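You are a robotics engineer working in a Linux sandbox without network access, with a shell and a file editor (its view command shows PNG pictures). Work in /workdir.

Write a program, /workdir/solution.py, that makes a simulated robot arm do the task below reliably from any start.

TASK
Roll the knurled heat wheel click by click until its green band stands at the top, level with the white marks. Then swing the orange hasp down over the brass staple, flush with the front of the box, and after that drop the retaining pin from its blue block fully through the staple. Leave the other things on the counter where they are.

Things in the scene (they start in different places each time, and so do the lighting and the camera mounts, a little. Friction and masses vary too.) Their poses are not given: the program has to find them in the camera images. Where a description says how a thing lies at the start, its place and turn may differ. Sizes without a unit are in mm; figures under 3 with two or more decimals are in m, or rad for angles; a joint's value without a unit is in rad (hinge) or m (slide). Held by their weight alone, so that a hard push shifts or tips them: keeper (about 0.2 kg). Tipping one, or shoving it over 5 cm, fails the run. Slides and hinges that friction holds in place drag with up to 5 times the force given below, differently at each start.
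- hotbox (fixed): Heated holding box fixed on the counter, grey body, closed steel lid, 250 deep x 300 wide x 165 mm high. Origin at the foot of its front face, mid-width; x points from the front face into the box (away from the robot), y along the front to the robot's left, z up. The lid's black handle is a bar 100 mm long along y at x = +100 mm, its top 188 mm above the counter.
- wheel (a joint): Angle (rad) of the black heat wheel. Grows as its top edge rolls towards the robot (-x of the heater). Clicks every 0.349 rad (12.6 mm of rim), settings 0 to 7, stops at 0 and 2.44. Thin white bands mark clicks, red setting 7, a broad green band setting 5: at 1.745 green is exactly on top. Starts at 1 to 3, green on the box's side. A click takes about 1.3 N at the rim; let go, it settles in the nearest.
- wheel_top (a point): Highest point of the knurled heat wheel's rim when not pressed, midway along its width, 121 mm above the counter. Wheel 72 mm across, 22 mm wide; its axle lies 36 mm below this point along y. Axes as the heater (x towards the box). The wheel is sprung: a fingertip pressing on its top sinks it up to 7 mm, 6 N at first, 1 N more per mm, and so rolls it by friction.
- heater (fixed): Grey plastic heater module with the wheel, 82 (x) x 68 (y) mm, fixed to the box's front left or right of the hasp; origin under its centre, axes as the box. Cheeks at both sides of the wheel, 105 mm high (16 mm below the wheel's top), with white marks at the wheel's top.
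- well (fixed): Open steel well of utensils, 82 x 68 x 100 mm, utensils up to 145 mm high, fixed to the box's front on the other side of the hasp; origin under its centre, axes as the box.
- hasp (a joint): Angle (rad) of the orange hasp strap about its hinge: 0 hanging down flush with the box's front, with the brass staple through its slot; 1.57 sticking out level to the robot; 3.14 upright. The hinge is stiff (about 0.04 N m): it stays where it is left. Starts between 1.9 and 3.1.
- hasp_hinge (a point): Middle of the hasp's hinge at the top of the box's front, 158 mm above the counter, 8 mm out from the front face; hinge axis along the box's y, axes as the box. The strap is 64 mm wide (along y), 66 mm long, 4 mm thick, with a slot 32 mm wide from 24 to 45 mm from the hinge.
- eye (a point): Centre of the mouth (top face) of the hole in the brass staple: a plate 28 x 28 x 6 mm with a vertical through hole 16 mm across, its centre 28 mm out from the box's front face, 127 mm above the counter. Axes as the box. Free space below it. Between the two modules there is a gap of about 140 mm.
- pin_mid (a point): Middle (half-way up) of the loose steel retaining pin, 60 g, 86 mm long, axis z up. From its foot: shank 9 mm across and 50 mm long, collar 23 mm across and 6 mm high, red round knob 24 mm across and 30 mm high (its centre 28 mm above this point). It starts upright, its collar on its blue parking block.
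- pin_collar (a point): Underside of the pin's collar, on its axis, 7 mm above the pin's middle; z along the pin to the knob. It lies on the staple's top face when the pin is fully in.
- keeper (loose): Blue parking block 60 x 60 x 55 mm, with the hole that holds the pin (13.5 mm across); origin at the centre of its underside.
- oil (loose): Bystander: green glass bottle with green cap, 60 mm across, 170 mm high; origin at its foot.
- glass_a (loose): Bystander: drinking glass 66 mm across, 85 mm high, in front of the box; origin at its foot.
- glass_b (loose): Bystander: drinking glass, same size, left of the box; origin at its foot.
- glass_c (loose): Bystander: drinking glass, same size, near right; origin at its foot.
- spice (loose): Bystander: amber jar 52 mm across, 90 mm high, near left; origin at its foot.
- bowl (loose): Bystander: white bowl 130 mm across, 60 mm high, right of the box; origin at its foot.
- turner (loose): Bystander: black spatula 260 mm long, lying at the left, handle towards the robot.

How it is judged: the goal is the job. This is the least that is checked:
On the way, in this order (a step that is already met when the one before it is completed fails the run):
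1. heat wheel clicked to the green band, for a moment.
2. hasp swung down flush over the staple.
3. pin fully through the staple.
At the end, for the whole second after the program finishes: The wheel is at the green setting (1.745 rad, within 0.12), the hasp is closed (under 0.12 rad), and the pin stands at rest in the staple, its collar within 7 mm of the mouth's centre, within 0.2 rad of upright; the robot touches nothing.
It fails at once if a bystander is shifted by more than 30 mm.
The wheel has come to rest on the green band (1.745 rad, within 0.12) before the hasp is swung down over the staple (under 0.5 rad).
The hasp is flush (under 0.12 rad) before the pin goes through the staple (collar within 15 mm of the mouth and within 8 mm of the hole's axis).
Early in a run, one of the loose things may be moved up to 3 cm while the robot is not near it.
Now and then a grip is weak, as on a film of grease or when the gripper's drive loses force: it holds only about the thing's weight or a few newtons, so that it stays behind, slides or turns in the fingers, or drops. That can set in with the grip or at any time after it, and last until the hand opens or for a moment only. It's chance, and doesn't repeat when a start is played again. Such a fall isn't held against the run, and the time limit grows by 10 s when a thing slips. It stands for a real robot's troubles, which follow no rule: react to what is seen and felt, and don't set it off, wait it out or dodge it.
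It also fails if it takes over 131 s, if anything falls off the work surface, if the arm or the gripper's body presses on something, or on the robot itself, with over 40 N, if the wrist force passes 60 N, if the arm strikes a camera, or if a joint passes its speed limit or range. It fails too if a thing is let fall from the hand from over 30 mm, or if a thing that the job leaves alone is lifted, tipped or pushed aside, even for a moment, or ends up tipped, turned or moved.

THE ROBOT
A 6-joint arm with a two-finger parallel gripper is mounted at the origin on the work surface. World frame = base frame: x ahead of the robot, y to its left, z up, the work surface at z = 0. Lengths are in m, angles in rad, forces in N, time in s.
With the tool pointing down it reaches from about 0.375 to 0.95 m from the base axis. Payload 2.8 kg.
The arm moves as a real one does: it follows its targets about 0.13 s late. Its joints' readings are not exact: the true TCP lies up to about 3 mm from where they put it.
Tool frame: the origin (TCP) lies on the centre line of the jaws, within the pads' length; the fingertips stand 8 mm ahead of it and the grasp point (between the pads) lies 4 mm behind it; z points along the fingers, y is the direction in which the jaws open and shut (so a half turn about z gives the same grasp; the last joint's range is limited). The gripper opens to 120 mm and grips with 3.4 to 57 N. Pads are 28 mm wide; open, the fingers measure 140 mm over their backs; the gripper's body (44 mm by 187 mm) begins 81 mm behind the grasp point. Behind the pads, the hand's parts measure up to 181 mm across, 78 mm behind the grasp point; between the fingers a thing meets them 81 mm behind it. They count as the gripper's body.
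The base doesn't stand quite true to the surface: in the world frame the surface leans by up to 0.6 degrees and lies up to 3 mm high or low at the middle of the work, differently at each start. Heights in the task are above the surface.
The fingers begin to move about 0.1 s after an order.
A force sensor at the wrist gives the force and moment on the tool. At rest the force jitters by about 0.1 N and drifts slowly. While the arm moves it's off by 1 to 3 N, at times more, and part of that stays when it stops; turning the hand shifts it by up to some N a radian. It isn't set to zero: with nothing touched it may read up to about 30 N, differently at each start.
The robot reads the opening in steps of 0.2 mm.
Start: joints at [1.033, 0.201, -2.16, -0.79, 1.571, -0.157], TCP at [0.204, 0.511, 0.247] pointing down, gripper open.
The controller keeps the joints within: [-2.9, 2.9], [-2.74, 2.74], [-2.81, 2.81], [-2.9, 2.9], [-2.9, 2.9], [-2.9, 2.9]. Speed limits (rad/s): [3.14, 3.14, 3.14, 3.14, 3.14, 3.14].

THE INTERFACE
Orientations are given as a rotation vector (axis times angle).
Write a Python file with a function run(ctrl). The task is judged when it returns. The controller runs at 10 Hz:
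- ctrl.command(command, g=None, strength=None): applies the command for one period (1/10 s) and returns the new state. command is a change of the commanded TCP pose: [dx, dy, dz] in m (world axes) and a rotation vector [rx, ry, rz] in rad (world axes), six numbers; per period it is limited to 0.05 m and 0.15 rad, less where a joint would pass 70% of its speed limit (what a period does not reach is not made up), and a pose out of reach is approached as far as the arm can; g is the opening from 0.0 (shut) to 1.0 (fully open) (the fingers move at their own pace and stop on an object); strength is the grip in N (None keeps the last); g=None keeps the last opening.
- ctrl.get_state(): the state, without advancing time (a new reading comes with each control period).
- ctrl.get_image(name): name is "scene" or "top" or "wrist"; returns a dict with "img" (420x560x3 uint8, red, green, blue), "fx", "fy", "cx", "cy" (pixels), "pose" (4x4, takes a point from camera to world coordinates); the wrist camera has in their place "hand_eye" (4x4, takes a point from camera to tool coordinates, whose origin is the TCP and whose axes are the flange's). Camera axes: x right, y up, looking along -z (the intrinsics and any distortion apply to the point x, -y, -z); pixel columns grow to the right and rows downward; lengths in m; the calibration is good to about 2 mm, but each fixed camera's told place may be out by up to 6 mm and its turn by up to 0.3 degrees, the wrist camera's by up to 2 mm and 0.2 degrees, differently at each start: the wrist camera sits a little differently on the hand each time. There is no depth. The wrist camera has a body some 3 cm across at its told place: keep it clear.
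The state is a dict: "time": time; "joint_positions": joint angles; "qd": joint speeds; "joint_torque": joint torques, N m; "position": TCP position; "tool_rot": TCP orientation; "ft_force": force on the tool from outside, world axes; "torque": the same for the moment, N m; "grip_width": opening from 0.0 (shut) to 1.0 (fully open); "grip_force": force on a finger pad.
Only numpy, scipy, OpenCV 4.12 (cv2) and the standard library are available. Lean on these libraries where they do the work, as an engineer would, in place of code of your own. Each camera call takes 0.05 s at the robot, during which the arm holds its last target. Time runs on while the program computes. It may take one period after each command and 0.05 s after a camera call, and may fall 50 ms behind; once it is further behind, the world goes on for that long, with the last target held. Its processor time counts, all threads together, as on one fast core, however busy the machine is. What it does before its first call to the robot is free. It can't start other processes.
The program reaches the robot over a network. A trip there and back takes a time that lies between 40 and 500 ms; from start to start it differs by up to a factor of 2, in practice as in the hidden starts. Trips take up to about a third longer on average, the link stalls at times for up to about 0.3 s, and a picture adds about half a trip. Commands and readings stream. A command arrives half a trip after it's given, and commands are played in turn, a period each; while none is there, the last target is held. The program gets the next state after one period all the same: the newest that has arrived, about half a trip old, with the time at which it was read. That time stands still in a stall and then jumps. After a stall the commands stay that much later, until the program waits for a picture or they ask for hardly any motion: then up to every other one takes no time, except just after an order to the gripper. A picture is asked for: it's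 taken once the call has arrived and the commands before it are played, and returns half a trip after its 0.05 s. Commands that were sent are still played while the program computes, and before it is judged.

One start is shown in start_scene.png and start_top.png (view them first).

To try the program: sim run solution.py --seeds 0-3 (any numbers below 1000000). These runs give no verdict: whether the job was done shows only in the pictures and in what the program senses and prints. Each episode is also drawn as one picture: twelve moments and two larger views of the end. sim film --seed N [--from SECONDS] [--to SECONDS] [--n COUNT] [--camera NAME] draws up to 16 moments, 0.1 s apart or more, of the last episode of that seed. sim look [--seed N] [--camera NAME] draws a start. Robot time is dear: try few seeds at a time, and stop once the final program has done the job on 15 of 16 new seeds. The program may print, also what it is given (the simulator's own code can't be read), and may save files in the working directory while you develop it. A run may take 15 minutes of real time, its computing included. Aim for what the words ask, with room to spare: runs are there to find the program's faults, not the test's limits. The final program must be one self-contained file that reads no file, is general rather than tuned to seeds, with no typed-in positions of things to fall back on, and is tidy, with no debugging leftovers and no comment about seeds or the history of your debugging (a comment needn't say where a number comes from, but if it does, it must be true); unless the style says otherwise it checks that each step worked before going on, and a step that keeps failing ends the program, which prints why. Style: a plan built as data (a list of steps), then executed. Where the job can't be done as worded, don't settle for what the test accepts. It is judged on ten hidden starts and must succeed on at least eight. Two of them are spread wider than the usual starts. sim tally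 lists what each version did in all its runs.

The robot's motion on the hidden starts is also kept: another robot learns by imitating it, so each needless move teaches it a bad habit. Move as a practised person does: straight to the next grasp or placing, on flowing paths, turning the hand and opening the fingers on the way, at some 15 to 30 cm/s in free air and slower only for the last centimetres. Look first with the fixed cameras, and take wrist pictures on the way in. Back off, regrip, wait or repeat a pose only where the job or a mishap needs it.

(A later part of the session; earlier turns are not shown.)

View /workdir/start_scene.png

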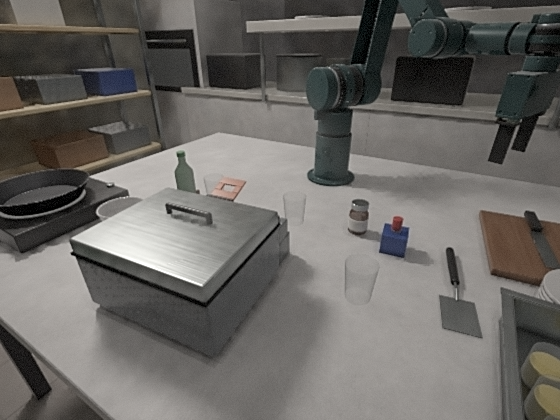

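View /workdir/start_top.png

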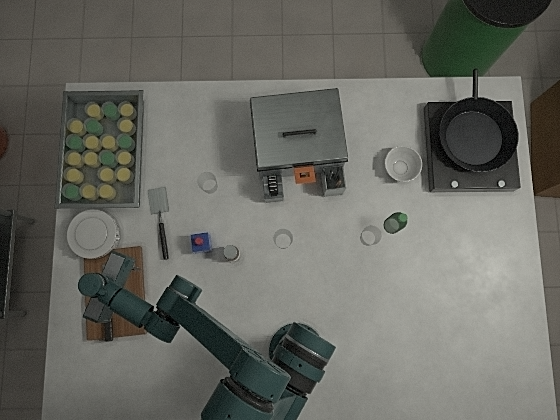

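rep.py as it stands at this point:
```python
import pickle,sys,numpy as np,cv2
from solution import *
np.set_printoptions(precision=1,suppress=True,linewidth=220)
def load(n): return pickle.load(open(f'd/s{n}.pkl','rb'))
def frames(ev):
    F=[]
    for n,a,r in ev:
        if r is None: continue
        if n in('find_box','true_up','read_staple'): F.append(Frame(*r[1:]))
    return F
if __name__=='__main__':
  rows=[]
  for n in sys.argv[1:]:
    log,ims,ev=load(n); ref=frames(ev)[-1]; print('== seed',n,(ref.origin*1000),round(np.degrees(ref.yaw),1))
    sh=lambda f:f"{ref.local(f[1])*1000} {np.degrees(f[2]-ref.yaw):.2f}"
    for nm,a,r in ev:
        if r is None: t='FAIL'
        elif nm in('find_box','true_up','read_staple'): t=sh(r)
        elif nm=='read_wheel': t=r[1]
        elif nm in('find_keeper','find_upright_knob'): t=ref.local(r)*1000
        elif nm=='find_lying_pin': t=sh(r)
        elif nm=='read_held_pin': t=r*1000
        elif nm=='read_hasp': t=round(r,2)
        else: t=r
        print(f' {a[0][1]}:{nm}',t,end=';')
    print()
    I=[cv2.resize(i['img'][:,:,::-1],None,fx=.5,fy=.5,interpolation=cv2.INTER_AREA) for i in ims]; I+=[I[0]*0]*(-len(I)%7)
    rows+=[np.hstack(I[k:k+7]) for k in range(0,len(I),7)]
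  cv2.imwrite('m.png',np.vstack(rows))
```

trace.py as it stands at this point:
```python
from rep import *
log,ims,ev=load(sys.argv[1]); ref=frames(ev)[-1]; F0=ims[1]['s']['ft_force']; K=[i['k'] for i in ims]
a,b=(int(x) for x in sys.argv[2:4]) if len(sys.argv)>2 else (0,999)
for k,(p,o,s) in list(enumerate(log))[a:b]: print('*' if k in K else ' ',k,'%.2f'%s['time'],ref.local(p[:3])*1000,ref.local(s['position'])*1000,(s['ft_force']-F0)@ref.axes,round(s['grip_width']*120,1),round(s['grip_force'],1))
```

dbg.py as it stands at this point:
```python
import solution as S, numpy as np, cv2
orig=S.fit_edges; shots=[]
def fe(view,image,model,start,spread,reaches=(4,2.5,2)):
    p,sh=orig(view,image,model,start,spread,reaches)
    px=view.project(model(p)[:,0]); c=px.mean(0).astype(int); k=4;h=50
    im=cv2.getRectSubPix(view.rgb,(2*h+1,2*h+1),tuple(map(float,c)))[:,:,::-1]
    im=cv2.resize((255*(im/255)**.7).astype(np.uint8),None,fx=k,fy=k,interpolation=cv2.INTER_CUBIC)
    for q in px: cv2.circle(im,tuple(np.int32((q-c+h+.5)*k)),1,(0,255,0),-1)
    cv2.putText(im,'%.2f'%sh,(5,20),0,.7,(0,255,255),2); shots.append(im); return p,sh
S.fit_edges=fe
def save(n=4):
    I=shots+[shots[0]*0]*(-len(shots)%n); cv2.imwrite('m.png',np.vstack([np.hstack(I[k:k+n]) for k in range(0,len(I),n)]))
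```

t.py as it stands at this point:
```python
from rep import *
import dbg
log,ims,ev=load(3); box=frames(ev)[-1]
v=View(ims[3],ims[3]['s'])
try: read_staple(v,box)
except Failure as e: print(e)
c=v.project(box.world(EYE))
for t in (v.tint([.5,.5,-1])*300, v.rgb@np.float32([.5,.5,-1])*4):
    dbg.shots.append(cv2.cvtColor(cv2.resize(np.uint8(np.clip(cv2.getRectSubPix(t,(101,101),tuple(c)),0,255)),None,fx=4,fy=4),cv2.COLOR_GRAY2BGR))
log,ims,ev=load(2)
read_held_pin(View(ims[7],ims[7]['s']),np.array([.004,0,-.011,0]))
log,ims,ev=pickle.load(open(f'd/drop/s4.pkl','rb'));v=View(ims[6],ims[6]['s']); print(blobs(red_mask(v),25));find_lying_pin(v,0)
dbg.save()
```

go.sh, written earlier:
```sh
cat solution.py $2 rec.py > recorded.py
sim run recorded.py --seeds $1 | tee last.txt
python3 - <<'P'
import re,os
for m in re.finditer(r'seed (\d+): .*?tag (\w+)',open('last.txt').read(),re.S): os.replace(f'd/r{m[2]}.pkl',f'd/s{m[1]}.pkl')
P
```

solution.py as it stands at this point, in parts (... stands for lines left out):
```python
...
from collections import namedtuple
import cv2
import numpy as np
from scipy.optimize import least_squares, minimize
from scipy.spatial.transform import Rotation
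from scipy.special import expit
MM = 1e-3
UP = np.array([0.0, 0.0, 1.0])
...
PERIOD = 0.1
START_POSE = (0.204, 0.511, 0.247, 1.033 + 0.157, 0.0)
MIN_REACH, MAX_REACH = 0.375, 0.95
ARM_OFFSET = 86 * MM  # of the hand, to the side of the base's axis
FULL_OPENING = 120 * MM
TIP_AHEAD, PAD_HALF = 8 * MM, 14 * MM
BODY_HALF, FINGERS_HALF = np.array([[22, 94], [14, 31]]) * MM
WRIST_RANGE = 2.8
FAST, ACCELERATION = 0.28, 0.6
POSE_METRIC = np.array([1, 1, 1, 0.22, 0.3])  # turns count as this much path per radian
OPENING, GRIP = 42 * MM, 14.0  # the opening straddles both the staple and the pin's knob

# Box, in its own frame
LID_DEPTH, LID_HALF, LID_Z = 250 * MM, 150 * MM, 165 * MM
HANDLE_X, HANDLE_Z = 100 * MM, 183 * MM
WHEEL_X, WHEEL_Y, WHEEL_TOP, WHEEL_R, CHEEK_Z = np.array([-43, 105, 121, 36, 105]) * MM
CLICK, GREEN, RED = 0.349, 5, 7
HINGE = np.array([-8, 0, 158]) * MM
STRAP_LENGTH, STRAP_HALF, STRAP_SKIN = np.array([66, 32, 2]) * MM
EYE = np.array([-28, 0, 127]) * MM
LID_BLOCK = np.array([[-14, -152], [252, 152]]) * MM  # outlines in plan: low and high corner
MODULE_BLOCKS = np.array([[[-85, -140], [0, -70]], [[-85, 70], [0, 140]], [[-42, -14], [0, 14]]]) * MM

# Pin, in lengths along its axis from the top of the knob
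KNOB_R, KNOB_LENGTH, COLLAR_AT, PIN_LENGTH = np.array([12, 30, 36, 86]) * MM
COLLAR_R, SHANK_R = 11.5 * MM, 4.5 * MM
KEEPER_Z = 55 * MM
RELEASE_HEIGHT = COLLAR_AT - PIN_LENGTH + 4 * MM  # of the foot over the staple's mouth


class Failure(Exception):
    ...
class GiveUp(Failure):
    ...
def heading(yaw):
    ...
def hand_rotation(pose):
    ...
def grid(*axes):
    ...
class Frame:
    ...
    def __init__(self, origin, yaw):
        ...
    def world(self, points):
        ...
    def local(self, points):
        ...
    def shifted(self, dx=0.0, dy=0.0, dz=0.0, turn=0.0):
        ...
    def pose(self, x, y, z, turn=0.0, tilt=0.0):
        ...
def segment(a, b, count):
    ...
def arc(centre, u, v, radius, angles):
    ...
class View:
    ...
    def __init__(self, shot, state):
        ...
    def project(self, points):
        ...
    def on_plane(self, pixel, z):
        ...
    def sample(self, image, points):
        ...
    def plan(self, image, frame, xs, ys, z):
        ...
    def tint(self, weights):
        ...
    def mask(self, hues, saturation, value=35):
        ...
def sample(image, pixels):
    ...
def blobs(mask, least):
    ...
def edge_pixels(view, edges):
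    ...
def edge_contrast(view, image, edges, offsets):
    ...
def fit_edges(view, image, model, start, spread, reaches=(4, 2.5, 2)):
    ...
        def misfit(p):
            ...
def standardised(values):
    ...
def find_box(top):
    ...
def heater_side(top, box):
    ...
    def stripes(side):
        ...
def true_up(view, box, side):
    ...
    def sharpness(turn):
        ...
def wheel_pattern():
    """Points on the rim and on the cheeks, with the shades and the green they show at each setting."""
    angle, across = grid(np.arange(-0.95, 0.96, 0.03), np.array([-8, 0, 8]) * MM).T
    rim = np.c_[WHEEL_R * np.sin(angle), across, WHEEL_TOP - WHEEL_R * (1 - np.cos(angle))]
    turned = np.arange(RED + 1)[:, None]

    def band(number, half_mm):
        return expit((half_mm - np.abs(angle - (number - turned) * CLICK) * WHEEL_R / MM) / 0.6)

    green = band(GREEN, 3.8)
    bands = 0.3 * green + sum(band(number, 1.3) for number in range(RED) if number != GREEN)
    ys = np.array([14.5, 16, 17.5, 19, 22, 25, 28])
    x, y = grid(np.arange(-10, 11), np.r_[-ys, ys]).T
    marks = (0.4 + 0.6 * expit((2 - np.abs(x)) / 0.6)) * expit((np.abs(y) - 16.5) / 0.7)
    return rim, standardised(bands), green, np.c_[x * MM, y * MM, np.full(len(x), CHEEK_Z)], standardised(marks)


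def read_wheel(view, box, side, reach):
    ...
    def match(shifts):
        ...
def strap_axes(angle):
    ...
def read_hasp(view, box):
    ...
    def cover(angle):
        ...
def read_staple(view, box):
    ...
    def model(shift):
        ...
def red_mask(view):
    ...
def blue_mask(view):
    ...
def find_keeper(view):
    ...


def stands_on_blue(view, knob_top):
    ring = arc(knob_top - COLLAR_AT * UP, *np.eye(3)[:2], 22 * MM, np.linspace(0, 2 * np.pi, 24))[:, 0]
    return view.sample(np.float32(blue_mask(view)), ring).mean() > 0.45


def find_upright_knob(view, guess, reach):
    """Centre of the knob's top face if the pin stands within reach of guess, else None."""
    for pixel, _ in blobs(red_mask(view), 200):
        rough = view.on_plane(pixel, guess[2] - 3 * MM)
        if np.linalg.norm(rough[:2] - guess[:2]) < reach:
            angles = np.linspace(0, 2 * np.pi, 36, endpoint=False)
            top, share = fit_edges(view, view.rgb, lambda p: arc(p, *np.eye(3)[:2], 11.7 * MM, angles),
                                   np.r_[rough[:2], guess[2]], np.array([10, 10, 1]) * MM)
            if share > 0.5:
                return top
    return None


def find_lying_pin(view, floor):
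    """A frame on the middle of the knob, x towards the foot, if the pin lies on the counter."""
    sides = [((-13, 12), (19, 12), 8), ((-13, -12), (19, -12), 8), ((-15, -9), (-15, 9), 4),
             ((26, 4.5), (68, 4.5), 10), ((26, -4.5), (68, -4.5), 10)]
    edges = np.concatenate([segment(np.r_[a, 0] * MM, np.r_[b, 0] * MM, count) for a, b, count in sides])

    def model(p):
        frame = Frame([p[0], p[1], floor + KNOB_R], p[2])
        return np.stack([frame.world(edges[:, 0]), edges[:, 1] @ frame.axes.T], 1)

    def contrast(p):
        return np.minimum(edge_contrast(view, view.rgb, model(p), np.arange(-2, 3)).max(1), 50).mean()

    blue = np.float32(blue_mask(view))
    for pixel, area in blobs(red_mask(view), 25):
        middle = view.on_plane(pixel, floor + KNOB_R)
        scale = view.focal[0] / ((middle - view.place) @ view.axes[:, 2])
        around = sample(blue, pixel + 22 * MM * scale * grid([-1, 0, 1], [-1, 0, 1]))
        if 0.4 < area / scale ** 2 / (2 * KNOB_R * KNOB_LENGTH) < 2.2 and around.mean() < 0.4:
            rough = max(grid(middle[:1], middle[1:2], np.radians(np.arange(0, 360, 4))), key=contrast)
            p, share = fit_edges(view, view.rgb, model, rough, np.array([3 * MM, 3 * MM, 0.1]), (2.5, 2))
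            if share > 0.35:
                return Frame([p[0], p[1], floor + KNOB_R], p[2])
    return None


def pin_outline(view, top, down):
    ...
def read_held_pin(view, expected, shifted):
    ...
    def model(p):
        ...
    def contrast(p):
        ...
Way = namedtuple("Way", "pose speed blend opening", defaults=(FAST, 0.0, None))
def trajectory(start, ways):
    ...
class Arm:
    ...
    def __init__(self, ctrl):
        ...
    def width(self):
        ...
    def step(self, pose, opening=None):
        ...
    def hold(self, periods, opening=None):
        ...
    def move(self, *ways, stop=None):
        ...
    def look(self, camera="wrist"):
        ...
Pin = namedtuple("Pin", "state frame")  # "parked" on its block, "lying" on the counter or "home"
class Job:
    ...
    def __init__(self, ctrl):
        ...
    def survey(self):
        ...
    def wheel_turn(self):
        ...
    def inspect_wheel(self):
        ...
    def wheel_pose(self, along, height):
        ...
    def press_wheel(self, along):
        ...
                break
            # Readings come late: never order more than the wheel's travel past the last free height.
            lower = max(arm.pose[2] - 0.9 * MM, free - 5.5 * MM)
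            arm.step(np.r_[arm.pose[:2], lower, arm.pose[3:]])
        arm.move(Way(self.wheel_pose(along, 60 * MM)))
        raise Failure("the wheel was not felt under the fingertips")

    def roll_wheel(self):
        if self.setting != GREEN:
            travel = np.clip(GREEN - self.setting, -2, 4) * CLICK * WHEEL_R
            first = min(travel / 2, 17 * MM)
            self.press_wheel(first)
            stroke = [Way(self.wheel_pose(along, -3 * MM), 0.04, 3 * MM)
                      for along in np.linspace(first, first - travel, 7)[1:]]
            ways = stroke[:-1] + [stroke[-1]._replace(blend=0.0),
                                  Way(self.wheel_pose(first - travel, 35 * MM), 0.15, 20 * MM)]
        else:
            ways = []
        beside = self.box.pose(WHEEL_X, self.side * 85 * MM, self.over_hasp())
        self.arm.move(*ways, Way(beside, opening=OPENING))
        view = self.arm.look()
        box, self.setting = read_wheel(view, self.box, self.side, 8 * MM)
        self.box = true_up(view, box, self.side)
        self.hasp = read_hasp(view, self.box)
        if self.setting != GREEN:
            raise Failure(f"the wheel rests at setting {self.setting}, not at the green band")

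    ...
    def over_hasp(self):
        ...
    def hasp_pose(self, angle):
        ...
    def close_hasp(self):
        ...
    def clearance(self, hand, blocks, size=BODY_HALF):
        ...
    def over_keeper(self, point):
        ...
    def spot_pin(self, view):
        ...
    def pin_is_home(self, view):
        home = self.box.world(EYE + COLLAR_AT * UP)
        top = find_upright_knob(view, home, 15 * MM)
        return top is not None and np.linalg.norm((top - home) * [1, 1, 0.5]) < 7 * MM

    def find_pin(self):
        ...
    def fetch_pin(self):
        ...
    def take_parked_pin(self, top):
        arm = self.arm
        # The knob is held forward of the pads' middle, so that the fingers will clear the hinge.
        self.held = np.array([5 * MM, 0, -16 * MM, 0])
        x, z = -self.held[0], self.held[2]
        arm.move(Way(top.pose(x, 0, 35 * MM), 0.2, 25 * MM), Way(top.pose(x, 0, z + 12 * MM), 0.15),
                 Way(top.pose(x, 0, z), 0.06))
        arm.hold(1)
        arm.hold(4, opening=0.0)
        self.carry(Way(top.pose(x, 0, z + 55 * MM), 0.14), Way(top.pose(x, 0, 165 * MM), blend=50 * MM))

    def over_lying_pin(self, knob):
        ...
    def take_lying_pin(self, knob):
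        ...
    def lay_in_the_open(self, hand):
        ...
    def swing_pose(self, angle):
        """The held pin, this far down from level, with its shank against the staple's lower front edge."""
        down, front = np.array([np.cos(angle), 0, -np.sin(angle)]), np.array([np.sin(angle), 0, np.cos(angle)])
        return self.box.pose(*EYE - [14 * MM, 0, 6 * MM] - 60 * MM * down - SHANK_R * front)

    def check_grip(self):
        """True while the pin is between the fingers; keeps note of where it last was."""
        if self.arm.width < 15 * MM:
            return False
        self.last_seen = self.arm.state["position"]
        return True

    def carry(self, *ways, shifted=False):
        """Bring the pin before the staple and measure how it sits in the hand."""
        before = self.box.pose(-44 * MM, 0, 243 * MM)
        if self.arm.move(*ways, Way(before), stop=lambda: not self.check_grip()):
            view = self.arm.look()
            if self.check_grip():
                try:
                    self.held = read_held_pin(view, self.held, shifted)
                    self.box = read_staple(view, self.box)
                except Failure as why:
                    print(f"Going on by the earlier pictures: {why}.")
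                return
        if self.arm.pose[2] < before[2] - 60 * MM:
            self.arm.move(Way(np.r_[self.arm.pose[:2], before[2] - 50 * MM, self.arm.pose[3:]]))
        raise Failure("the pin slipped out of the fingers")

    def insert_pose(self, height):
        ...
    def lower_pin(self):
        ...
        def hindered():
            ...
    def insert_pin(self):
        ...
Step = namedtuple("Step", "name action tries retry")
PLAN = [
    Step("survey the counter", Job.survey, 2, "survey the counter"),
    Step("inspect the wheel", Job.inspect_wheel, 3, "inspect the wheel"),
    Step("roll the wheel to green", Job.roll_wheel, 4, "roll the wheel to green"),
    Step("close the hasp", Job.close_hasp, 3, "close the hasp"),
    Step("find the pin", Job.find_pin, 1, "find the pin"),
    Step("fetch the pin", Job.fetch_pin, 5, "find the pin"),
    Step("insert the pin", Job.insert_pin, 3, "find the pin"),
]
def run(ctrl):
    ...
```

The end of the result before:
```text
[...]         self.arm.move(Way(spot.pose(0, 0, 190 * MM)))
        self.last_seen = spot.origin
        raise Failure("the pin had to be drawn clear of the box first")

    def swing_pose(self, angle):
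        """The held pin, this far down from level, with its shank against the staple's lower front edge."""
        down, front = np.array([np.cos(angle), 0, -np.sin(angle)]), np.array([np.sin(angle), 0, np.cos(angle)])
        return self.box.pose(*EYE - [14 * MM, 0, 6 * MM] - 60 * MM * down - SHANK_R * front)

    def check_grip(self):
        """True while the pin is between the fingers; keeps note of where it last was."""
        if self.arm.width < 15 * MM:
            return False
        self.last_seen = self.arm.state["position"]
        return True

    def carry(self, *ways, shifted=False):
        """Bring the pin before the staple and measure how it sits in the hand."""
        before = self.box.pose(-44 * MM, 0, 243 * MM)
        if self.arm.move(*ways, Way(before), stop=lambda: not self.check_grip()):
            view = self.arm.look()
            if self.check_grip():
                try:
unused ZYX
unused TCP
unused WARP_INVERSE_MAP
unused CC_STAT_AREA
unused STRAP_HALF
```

```bash
cd /workdir; python3 - <<'E'
s=open('solution.py').read()
def rep(a,b):
    global s
    assert s.count(a)==1,a
    s=s.replace(a,b)
rep("STRAP_LENGTH, STRAP_HALF, STRAP_SKIN = np.array([66, 32, 2]) * MM","STRAP_LENGTH, STRAP_SKIN = 66 * MM, 2 * MM")
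rep("# Pin, in lengths along its axis from the top of the knob","# Pin (COLLAR_AT: from the knob's top to the collar's underside) and its block")
rep("WRIST_RANGE = 2.8\n","WRIST_RANGE = 2.8  # of the last joint, either way, with a margin\n")
rep("""        down, front = np.array([np.cos(angle), 0, -np.sin(angle)]), np.array([np.sin(angle), 0, np.cos(angle)])
""","""        down = np.array([np.cos(angle), 0, -np.sin(angle)])
        front = np.array([np.sin(angle), 0, np.cos(angle)])
""")
rep("""    def roll_wheel(self):
        if""","""    def roll_wheel(self):
        ways = []
        if""")
rep("""        else:
            ways = []
""","")
rep("""    return rim, standardised(bands), green, np.c_[x * MM, y * MM, np.full(len(x), CHEEK_Z)], standardised(marks)""",
"""    cheeks = np.c_[x * MM, y * MM, np.full(len(x), CHEEK_Z)]
    return rim, standardised(bands), green, cheeks, standardised(marks)""")
open('solution.py','w').write(s)
E
awk 'length>112{print FNR": "length}' solution.py; bash go.sh 1 | head -5; bash go.sh 15 | head -5; python3 rep.py 1 15
```

View /workdir/m.png

```text
seed 1: ran (27.87 s, 0.38 s of it while the program computed)
  peaks (forces smoothed over 0.04 s; joint_speed as a share of its limit): {'wrist_N': 10.34, 'joint_speed': 0.37}
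  printed:
    Done: the wheel is on green, the hasp is shut and the pin stands in the staple.
    tag 04ae36d8
seed 15: ran (28.32 s, 0.78 s of it while the program computed)
  peaks (forces smoothed over 0.04 s; joint_speed as a share of its limit): {'wrist_N': 10.68, 'joint_speed': 0.37}
  printed:
    Done: the wheel is on green, the hasp is shut and the pin stands in the staple.
    tag 0480bd3a
== seed 1 [704.2  31.3  -1.9] -4.9
 0:find_box [-5.3 10.1  1.9] -0.15; 0:heater_side -1; 0:find_keeper [-188.4  268.3   43.1]; 1:read_wheel 3; 1:true_up [ 1.8 -1.   1.9] 0.15; 1:read_hasp 2.72; 2:read_wheel 5; 2:true_up [-0. -1.  0.] 0.00; 2:read_hasp 2.76; 3:read_hasp 0.02; 3:read_staple [-0.8 -0.4  0. ] 0.00; 3:read_hasp 0.02; 4:find_upright_knob [-179.6  265.9   90. ]; 5:read_held_pin [  5.   -1.5 -18.1 -11.1]; 5:read_staple [0. 0. 0.] 0.00; 6:find_upright_knob [-26.9   0.3 163.1];
== seed 15 [570.4  -2.9  -1.8] -23.7
 0:find_box [-10.5  -5.1   1.8] 1.20; 0:heater_side 1; 0:find_keeper [  83.6 -218.8   43.1]; 1:read_wheel 3; 1:true_up [-2.4 -0.1  1.8] -0.10; 1:read_hasp 2.86; 2:read_wheel 5; 2:true_up [-0.7  0.1  0. ] 0.00; 2:read_hasp 2.82; 3:read_hasp 0.0; 3:read_staple [-0.5 -1.   0. ] 0.00; 3:read_hasp 0.0; 4:find_upright_knob [ 103.1 -224.2   90.5]; 5:read_held_pin [ 2.3 -1.8 -0.1  3. ]; 5:read_staple [0. 0. 0.] 0.00; 6:find_upright_knob [-26.8  -0.9 162.3];
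```

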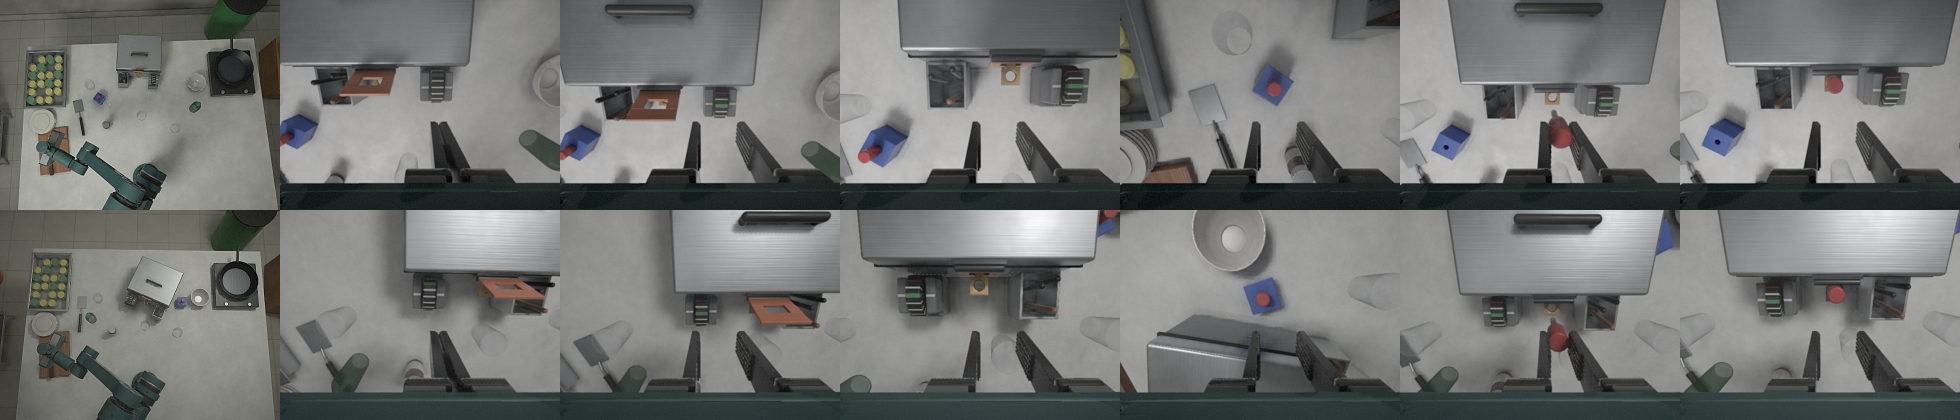

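```bash
cd /workdir; python3 trace.py 15 160 235 | cut -c1-120; python3 - <<'E'
from rep import *
import dbg
for n in (1,15):
    log,ims,ev=load(n); read_held_pin(View(ims[5],ims[5]['s']),np.array([.005,0,-.016,0]),False)
dbg.save()
E
```

View /workdir/m.png

```text
  160 18.53 [ 102.2 -219.2   76.4] [ 101.5 -219.6  103.5] [ 0.6 -0.1 -0.7] 41.9 0.0
  161 18.64 [ 102.2 -219.2   74.5] [ 101.6 -219.6   91.4] [ 0.   0.2 -0.4] 41.9 0.0
  162 18.73 [ 102.2 -219.2   74.5] [ 101.9 -219.7   85.3] [ 0.3 -0.  -0.2] 41.9 0.0
  163 18.85 [ 102.2 -219.2   74.5] [ 102.6 -219.8   78.8] [-0.1 -0.1  0. ] 41.9 0.0
  164 18.93 [ 102.2 -219.2   74.5] [ 102.7 -219.8   76. ] [-0.5 -0.  -0.3] 41.9 0.0
  165 19.00 [ 102.2 -219.2   74.5] [ 102.6 -219.8   74.5] [ 0.1 -0.5 -0.3] 41.9 0.0
  166 19.14 [ 102.2 -219.2   74.5] [ 103.  -219.8   74.4] [-0.1 -0.1 -0.1] 37.4 0.0
  167 19.24 [ 102.2 -219.2   77.4] [ 103.  -219.8   74.4] [ 0.1 -0.5 -0.2] 23.7 14.0
  168 19.34 [ 102.2 -219.2   86. ] [ 103.  -219.8   74.4] [-0.  -0.4  0.1] 23.7 14.0
  169 19.42 [ 102.2 -219.2   99.2] [ 103.  -219.8   74.4] [-0.4 -0.3  0.3] 23.7 12.3
  170 19.54 [ 102.2 -219.2  112.9] [ 103.  -219.8   74.4] [-0.3 -0.1 -0.1] 23.7 9.3
  171 19.62 [ 102.2 -219.2  126.6] [ 102.6 -219.8   74.7] [ 0.4 -0.3 -1.4] 23.7 9.2
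  172 19.74 [ 102.2 -219.2  142. ] [ 102.8 -219.8   84.4] [-0.2 -0.4 -1.8] 23.7 9.2
  173 19.85 [ 102.2 -219.2  163. ] [ 103.7 -219.9  100.2] [-0.7 -0.5 -1.1] 23.7 9.2
  174 19.90 [ 102.2 -219.2  189.3] [ 103.9 -220.   107.6] [-0.6  0.  -1. ] 23.7 9.2
  175 20.04 [ 102.1 -219.   213.7] [ 102.5 -219.8  126.6] [ 0.5 -0.8 -1.2] 23.3 14.0
  176 20.14 [ 100.1 -216.2  233.3] [ 101.1 -219.6  141.8] [-0.2  0.  -1.8] 23.3 14.0
  177 20.25 [  96.  -210.   246.3] [ 101.2 -219.6  164.9] [ 0.5  0.3 -1.3] 23.3 14.0
  178 20.36 [  89.4 -200.2  253.1] [ 102.  -219.7  192.6] [-0.4  0.6 -1.2] 23.3 14.0
  179 20.43 [  80.4 -186.7  253.7] [ 102.4 -219.7  208.5] [ 0.4  0.3 -0.4] 23.3 14.0
  180 20.52 [  70.4 -172.   252.8] [ 100.4 -219.1  227.6] [ 0.1 -0.6  0.2] 23.3 14.0
  181 20.64 [  60.5 -157.2  252. ] [  96.2 -212.7  244.1] [ 0.2 -1.2 -0.1] 23.3 14.0
  182 20.75 [  50.6 -142.5  251.1] [  93.1 -202.6  255.8] [ 1.1 -0.8  0.6] 23.3 14.0
  183 20.82 [  40.7 -127.7  250.3] [  86.4 -192.7  257. ] [1.2 0.3 0.1] 23.3 14.0
  184 20.94 [  30.8 -112.9  249.4] [  72.6 -175.7  254.1] [ 1.1 -0.2 -1. ] 23.3 14.0
  185 21.04 [ 20.9 -98.2 248.6] [  62.5 -160.9  253. ] [ 0.7  1.2 -0.9] 23.3 14.0
  186 21.15 [ 10.9 -83.4 247.7] [  52.  -144.8  252.3] [-0.2 -1.5 -2.1] 23.3 14.0
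  187 21.24 [  1.  -68.7 246.9] [  43.  -131.2  251.6] [ 0.6 -0.1 -1.1] 23.3 14.0
  188 21.32 [ -8.9 -53.9 246. ] [  34.8 -118.9  251. ] [ 0.  -1.3 -0.4] 23.3 14.0
  189 21.45 [-18.3 -39.9 245.2] [  22.6 -100.3  250. ] [ 0.3  0.5 -1.2] 23.3 14.0
  190 21.55 [-26.3 -28.  244.6] [ 12.7 -85.5 249.2] [ 1.5  0.5 -0.5] 23.3 14.0
  191 21.62 [-32.8 -18.3 244. ] [  5.8 -74.4 249.1] [0.6 0.  0.9] 23.3 14.0
  192 21.75 [-37.9 -10.7 243.6] [ -5.5 -56.1 249.1] [ 0.6 -1.7  2. ] 23.3 14.0
  193 21.86 [-41.6  -5.3 243.2] [-15.9 -41.1 247.7] [ 0.7  0.8 -1.5] 23.3 14.0
  194 21.93 [-43.7  -2.  243.1] [-22.2 -33.4 246. ] [ 0.3  0.6 -1.3] 23.3 14.0
  195 22.04 [-44.5  -1.  243. ] [-29.6 -21.5 245.8] [ 0.7 -0.  -0.6] 23.3 14.0
  196 22.14 [-44.5  -1.  243. ] [-34.9 -13.8 245.3] [ 0.5 -0.3 -1.6] 23.3 14.0
  197 22.25 [-44.5  -1.  243. ] [-39.   -7.5 244.6] [ 0.7 -0.1 -1. ] 23.3 14.0
  198 22.34 [-44.5  -1.  243. ] [-41.8  -4.  243.6] [ 0.6  0.4 -0.5] 23.3 14.0
* 199 23.28 [-41.6  -1.1 242.2] [-43.9  -1.1 243. ] [ 0.1 -0.1 -0.6] 23.3 14.0
  200 23.38 [-35.2  -1.5 240.1] [-43.9  -1.1 243. ] [ 0.  -0.3 -0.6] 23.3 14.0
  201 23.48 [-30.9  -1.8 235.5] [-43.9  -1.1 243. ] [ 0.4 -0.3 -0.6] 23.3 14.0
  202 23.56 [-30.3  -1.8 229.6] [-43.8  -1.1 242.9] [-0.1 -0.2 -0. ] 23.3 14.0
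  203 23.67 [-30.3  -1.8 223.6] [-41.9  -0.5 239. ] [-0.3 -0.7 -1.3] 23.3 14.0
  204 23.77 [-30.3  -1.8 219.4] [-35.2   0.3 236.8] [ 0.6 -0.4 -0.2] 23.3 14.0
  205 23.86 [-30.3  -1.8 216.4] [-32.3  -0.4 232. ] [ 0.2 -0.3 -1. ] 23.3 14.0
  206 23.98 [-30.3  -1.8 213.5] [-28.7  -0.6 227.4] [ 0.2  0.4 -0. ] 23.3 14.0
  207 24.07 [-30.3  -1.8 210.5] [-27.1  -0.6 224.6] [ 0.8  0.3 -1. ] 23.3 14.0
  208 24.18 [-30.3  -1.8 207.5] [-28.2  -1.3 219.2] [ 0.8 -0.1 -1.1] 23.3 14.0
  209 24.28 [-30.3  -1.8 202.7] [-28.8  -1.6 215.4] [ 0.6 -0.1 -0.9] 23.3 14.0
  210 24.38 [-30.3  -1.8 195.8] [-29.   -1.8 212.4] [ 0.1  0.2 -0.5] 23.3 14.0
  211 24.45 [-30.3  -1.8 188.8] [-29.3  -1.8 210. ] [ 0.3  0.  -1. ] 23.3 14.0
  212 24.56 [-30.3  -1.8 181.9] [-29.2  -1.8 206.2] [ 0.6  0.4 -0.3] 23.3 14.0
  213 24.64 [-30.3  -1.8 175. ] [-29.2  -1.8 201.8] [ 1.2  0.5 -0.3] 23.3 14.0
  214 24.77 [-30.3  -1.8 169. ] [-29.7  -1.9 193.4] [ 0.3  0.2 -1.2] 23.3 14.0
  215 24.82 [-30.3  -1.8 167. ] [-29.6  -2.  189.5] [ 0.6 -0.3 -1.2] 23.3 14.0
  216 24.98 [-30.3  -1.8 167. ] [-29.7  -2.  179.1] [ 0.5  0.1 -1.1] 23.3 14.0
  217 25.06 [-30.3  -1.8 167. ] [-29.8  -2.  173.5] [ 0.4  0.2 -0.3] 23.3 14.0
  218 25.18 [-30.3  -1.8 167. ] [-30.2  -2.1 167.7] [ 0.5  0.1 -1. ] 23.3 14.0
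  219 25.28 [-30.3  -1.8 167. ] [-29.8  -2.  166.5] [ 0.3  0.2 -0.8] 23.3 14.0
  220 25.38 [-30.3  -1.8 169.6] [-29.4  -1.9 166.9] [ 0.5 -0.1  0.1] 29.4 0.0
  221 25.48 [-30.3  -1.8 177.5] [-29.4  -1.9 166.9] [ 0.7 -0.1 -0.1] 40.3 0.0
  222 25.56 [-30.5  -1.8 190.7] [-29.2  -1.9 167.1] [0.5 0.  0.1] 41.7 0.0
  223 25.67 [-35.3  -1.6 203.6] [-29.3  -1.9 167. ] [ 0.4  0.1 -0.1] 41.9 0.0
  224 25.77 [-46.7  -1.2 211.6] [-31.4  -2.6 167.7] [ 0.3 -0.4 -1.3] 41.9 0.0
  225 25.87 [-59.1  -0.7 215.3] [-34.   -3.3 175.4] [-0.6 -0.2 -1.3] 41.9 0.0
  226 25.96 [-67.9  -0.3 217.9] [-34.4  -3.4 187.7] [ 0.8  0.  -0.6] 41.9 0.0
  227 26.07 [-73.2  -0.1 219.5] [-37.   -4.  204.1] [ 0.9 -0.3  0.7] 41.9 0.0
  228 26.16 [-75.   0. 220.] [-44.2  -3.7 211.7] [1.1 0.1 0.9] 41.9 0.0
  229 26.27 [-75.   0. 220.] [-56.6  -3.4 214.6] [ 1.2 -0.6  0.4] 41.9 0.0
  230 26.38 [-75.   0. 220.] [-65.2  -2.  216.9] [ 0.5 -0.4 -0. ] 41.9 0.0
  231 26.46 [-75.   0. 220.] [-70.2  -1.1 218.5] [ 0.4 -0.   0.2] 41.9 0.0
```

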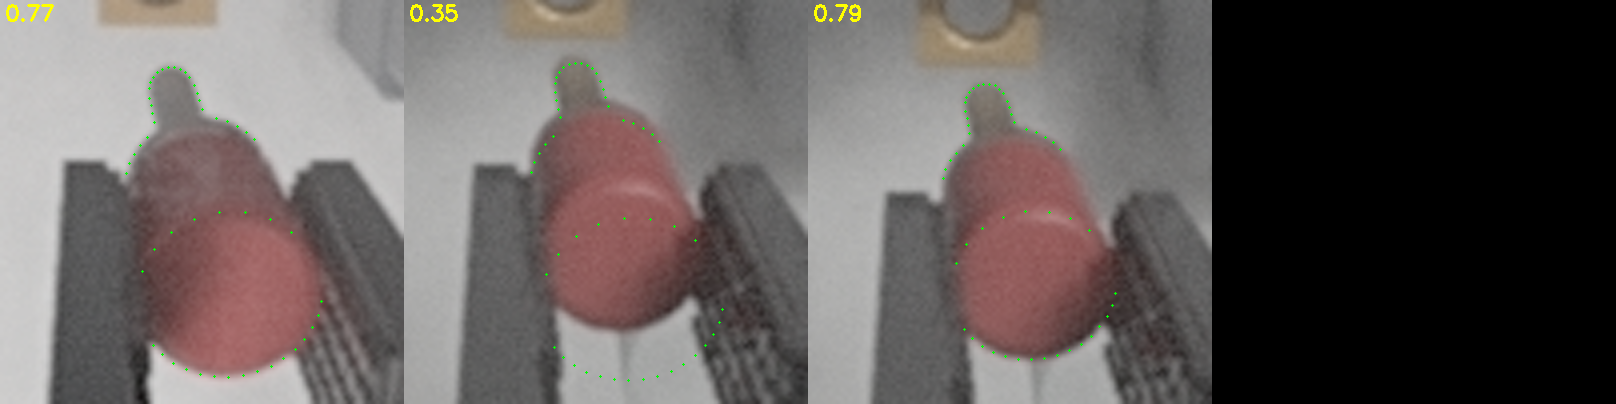

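```bash
cd /workdir; python3 - <<'E'
s=open('solution.py').read()
def rep(a,b):
    global s
    assert s.count(a)==1,a
    s=s.replace(a,b)
rep("""        self.carry(Way(top.pose(x, 0, z + 55 * MM), 0.14), Way(top.pose(x, 0, 165 * MM), blend=50 * MM))
""","""        beside_box = self.box.local(top.origin)[0] > -44 * MM
        lifted = top.pose(x, 0, 182 * MM if beside_box else 165 * MM)
        ways = [Way(top.pose(x, 0, z + 55 * MM), 0.14), Way(lifted, blend=50 * MM)]
        if beside_box:  # stay high until past the lid, in case the pin slides down in the fingers
            past_lid = 0.15 * lifted + 0.85 * self.before_staple()
            ways.append(Way(np.r_[past_lid[:2], lifted[2], past_lid[3:]], blend=20 * MM))
        self.carry(*ways)
""")
rep("""        before = self.box.pose(-44 * MM, 0, 243 * MM)
""","""        before = self.before_staple()
""")
rep("""    def carry(self""","""    def before_staple(self):
        \"\"\"The pose from which one picture shows both the held pin and the staple's hole.\"\"\"
        return self.box.pose(-44 * MM, 0, 243 * MM)

    def carry(self""")
open('solution.py','w').write(s)
E
sim run solution.py --seeds 100-107 | grep -v drawn
```

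```text
seed 100: ran (29.8 s, 0.78 s of it while the program computed)
  peaks (forces smoothed over 0.04 s; joint_speed as a share of its limit): {'wrist_N': 10.86, 'joint_speed': 0.36}
  printed:
    Done: the wheel is on green, the hasp is shut and the pin stands in the staple.
seed 101: stopped at 20.11 s: the force at the wrist passed 60 N (20.11 s, 0.7 s of it while the program computed)
  peaks (forces smoothed over 0.04 s; joint_speed as a share of its limit): {'wrist_N': 60.25, 'joint_speed': 0.36}
seed 102: ran (29.58 s, 0.78 s of it while the program computed)
  peaks (forces smoothed over 0.04 s; joint_speed as a share of its limit): {'wrist_N': 10.63, 'joint_speed': 0.37}
  printed:
    Done: the wheel is on green, the hasp is shut and the pin stands in the staple.
seed 103: ran (29.72 s, 0.65 s of it while the program computed)
  peaks (forces smoothed over 0.04 s; joint_speed as a share of its limit): {'wrist_N': 11.51, 'joint_speed': 0.37}
  printed:
    Done: the wheel is on green, the hasp is shut and the pin stands in the staple.
seed 104: ran (27.94 s, 1.02 s of it while the program computed)
  peaks (forces smoothed over 0.04 s; joint_speed as a share of its limit): {'wrist_N': 10.67, 'joint_speed': 0.36}
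  printed:
    Done: the wheel is on green, the hasp is shut and the pin stands in the staple.
seed 105: ran (33.17 s, 0.53 s of it while the program computed)
  peaks (forces smoothed over 0.04 s; joint_speed as a share of its limit): {'wrist_N': 10.2, 'joint_speed': 0.36}
  printed:
    Could not fetch the pin: the pin slipped out of the fingers. Trying again.
    Done: the wheel is on green, the hasp is shut and the pin stands in the staple.
seed 106: ran (30.38 s, 0.69 s of it while the program computed)
  peaks (forces smoothed over 0.04 s; joint_speed as a share of its limit): {'wrist_N': 10.73, 'joint_speed': 0.36}
  printed:
    Done: the wheel is on green, the hasp is shut and the pin stands in the staple.
seed 107: ran (27.7 s, 0.76 s of it while the program computed)
  peaks (forces smoothed over 0.04 s; joint_speed as a share of its limit): {'wrist_N': 10.92, 'joint_speed': 0.37}
  printed:
    Done: the wheel is on green, the hasp is shut and the pin stands in the staple.
8 run
```

```bash
cd /workdir; sim film --seed 101 --from 17.2 --to 20.1 --n 12 --camera wrist; ls -t pics | head -12
```

```text
picture: /workdir/pics/part_0_101.png
part_0_101.png
film_32_107.png
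film_32_106.png
film_32_105.png
film_32_104.png
film_32_103.png
film_32_102.png
film_32_101.png
film_32_100.png
film_24_15.png
film_23_1.png
film_22_6.png
```

View /workdir/pics/part_0_101.png

View /workdir/pics/film_32_101.png

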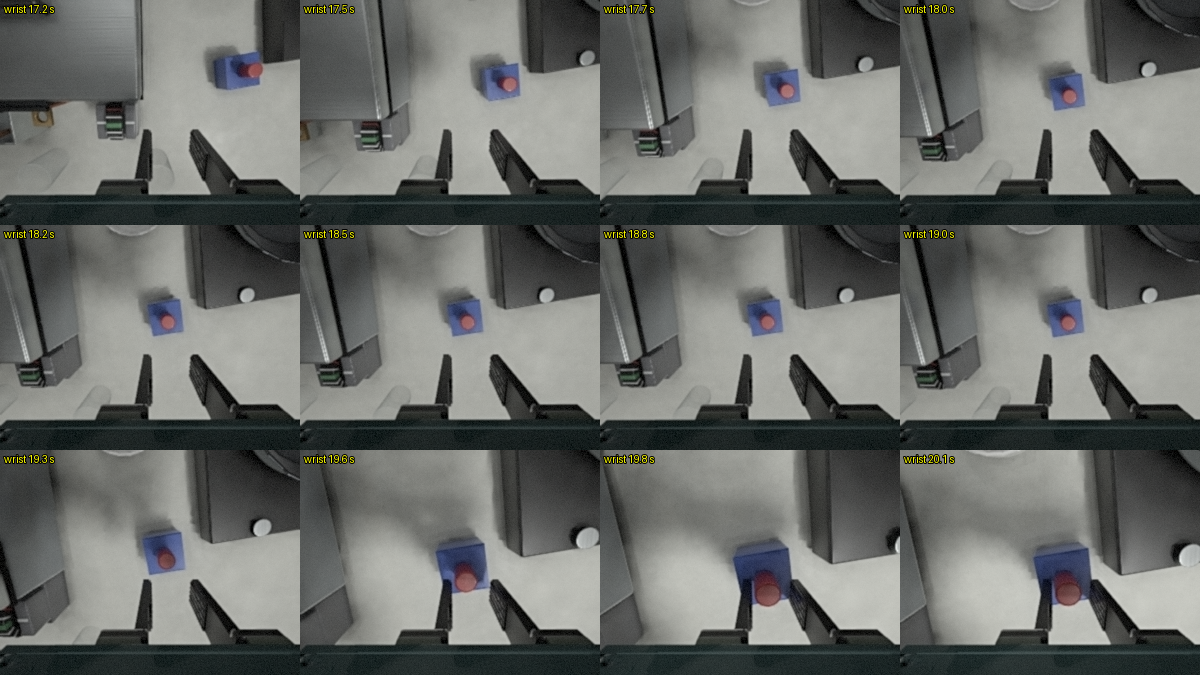

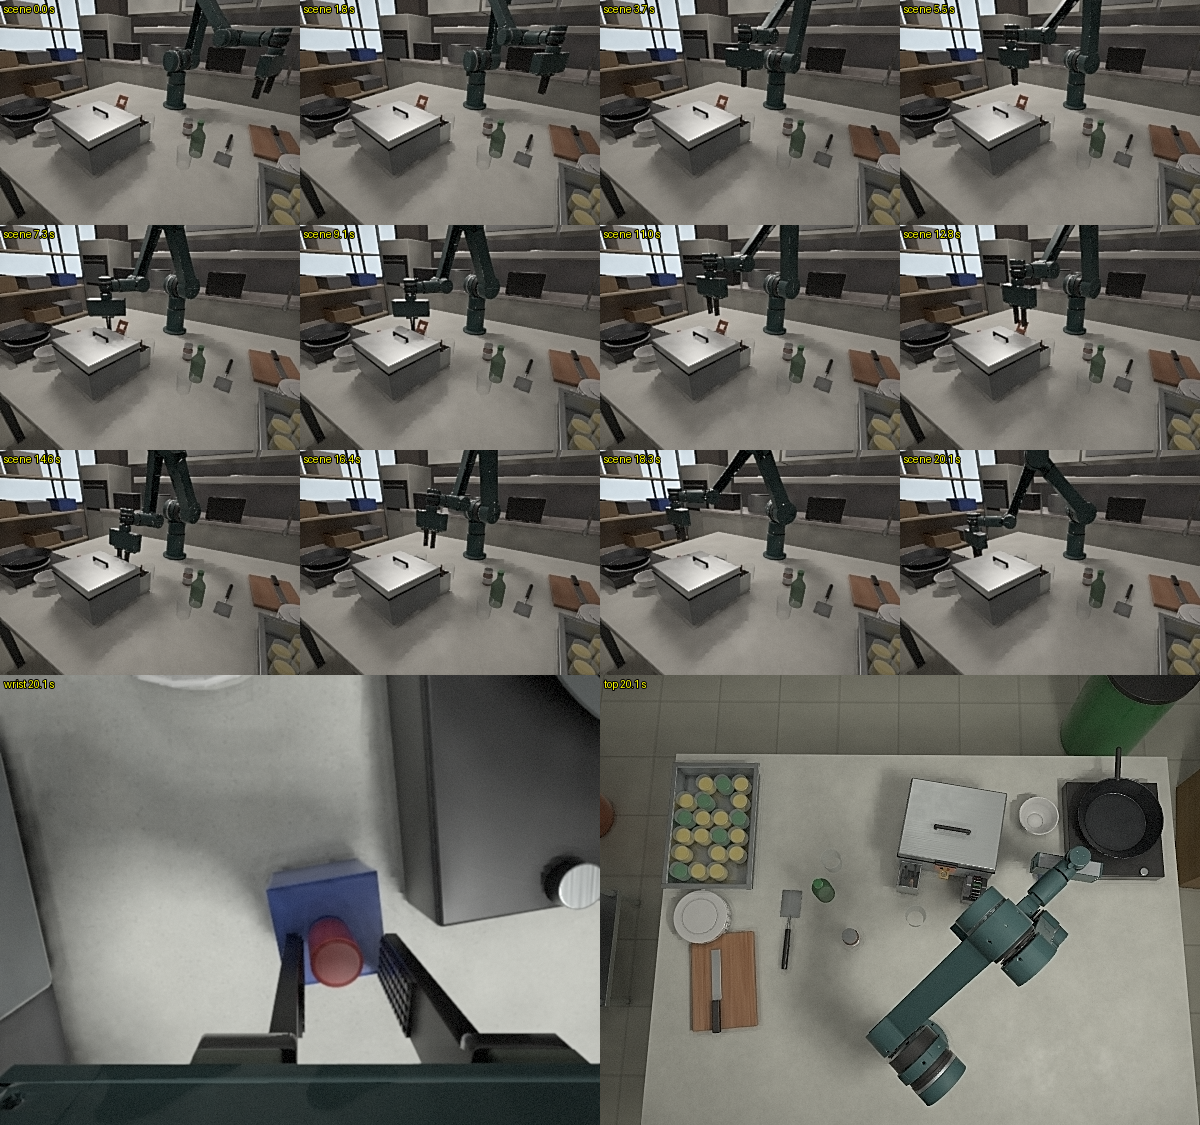

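```bash
cd /workdir; cp solution.py old.py; python3 - <<'E'
s=open('solution.py').read()
a=s.index("def find_upright_knob"); b=s.index("def find_lying_pin")
s=s[:a]+'''def find_upright_knob(view, guess, reach):
    """Centre of the knob's top face, at the height of guess and within reach of it, or None."""
    def rim(p):
        return arc(np.r_[p[:2], guess[2]], *np.eye(3)[:2], p[2], np.radians(np.arange(0, 360, 10)))

    for pixel, _ in blobs(red_mask(view), 200):
        rough = view.on_plane(pixel, guess[2] - 3 * MM)
        if np.linalg.norm(rough[:2] - guess[:2]) < reach:
            p, share = fit_edges(view, view.rgb, rim, np.r_[rough[:2], KNOB_R], np.array([10, 10, 1]) * MM)
            if share > 0.45 and 0.8 < p[2] / KNOB_R < 1.1:
                return np.r_[p[:2], guess[2]]
    return None


'''+s[b:]
s=s.replace("np.linalg.norm((top - home) * [1, 1, 0.5]) < 7 * MM","np.linalg.norm(top - home) < 6 * MM")
open('solution.py','w').write(s)
E
bash go.sh 101 | head -5; cat > t.py <<'E'
from rep import *
import dbg, old
for n in (101,1,15,3,4,5,6,7,8):
    log,ims,ev=load(n); ref=frames(ev)[-1]
    for nm,a,r in ev:
        if nm=='find_upright_knob' and r is not None:
            im=ims[a[0][1]]; print(n,ref.local(old.find_upright_knob(old.View(im,im['s']),*a[1:]))*1000,ref.local(find_upright_knob(View(im,im['s']),*a[1:]))*1000)
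dbg.shots[:]=[cv2.resize(s[70:-70,70:-70],None,fx=1.1,fy=1.1) for s in dbg.shots]
dbg.save(6)
E
python3 t.py
```

View /workdir/m.png

```text
seed 101: ran (28.77 s, 0.38 s of it while the program computed)
  peaks (forces smoothed over 0.04 s; joint_speed as a share of its limit): {'wrist_N': 11.09, 'joint_speed': 0.36}
  printed:
    Done: the wheel is on green, the hasp is shut and the pin stands in the staple.
    tag 04883d39
101 [  36.9 -333.9   65.4] [  42.  -331.1   91. ]
101 [-29.5  -1.3 159.2] [-29.   -0.7 163. ]
1 [-179.6  265.9   90. ] [-179.5  266.1   91. ]
1 [-26.9   0.3 163.1] [-26.3   0.6 163. ]
15 [ 103.1 -224.2   90.5] [ 103.  -224.1   91. ]
15 [-26.8  -0.9 162.3] [-26.7  -0.9 163. ]
3 [-324.3 -410.5   91.6] [-324.5 -410.4   91. ]
3 [-29.   -1.5 164.7] [-29.2  -1.8 163. ]
4 [-190.2 -147.8   89.2] [-190.  -147.7   91. ]
4 [-26.9  -1.  163.2] [-26.7  -1.  163. ]
5 [-179.5  253.2   90.7] [-179.4  253.2   91. ]
5 [-27.1  -0.2 163.4] [-26.4   0.3 163. ]
6 [-198.1 -299.5   90. ] [-197.9 -299.4   91. ]
6 [-26.1  -0.6 163.4] [-25.7  -0.4 163. ]
7 [  65.7 -425.8   94.1] [  65.2 -425.9   91. ]
7 [-27.3   2.4 163.6] [-26.6   2.7 163. ]
8 [-326.4  302.2   90.1] [-326.3  302.2   91. ]
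8 [-27.9  -0.8 157.3] [-25.5   0.6 163. ]
```

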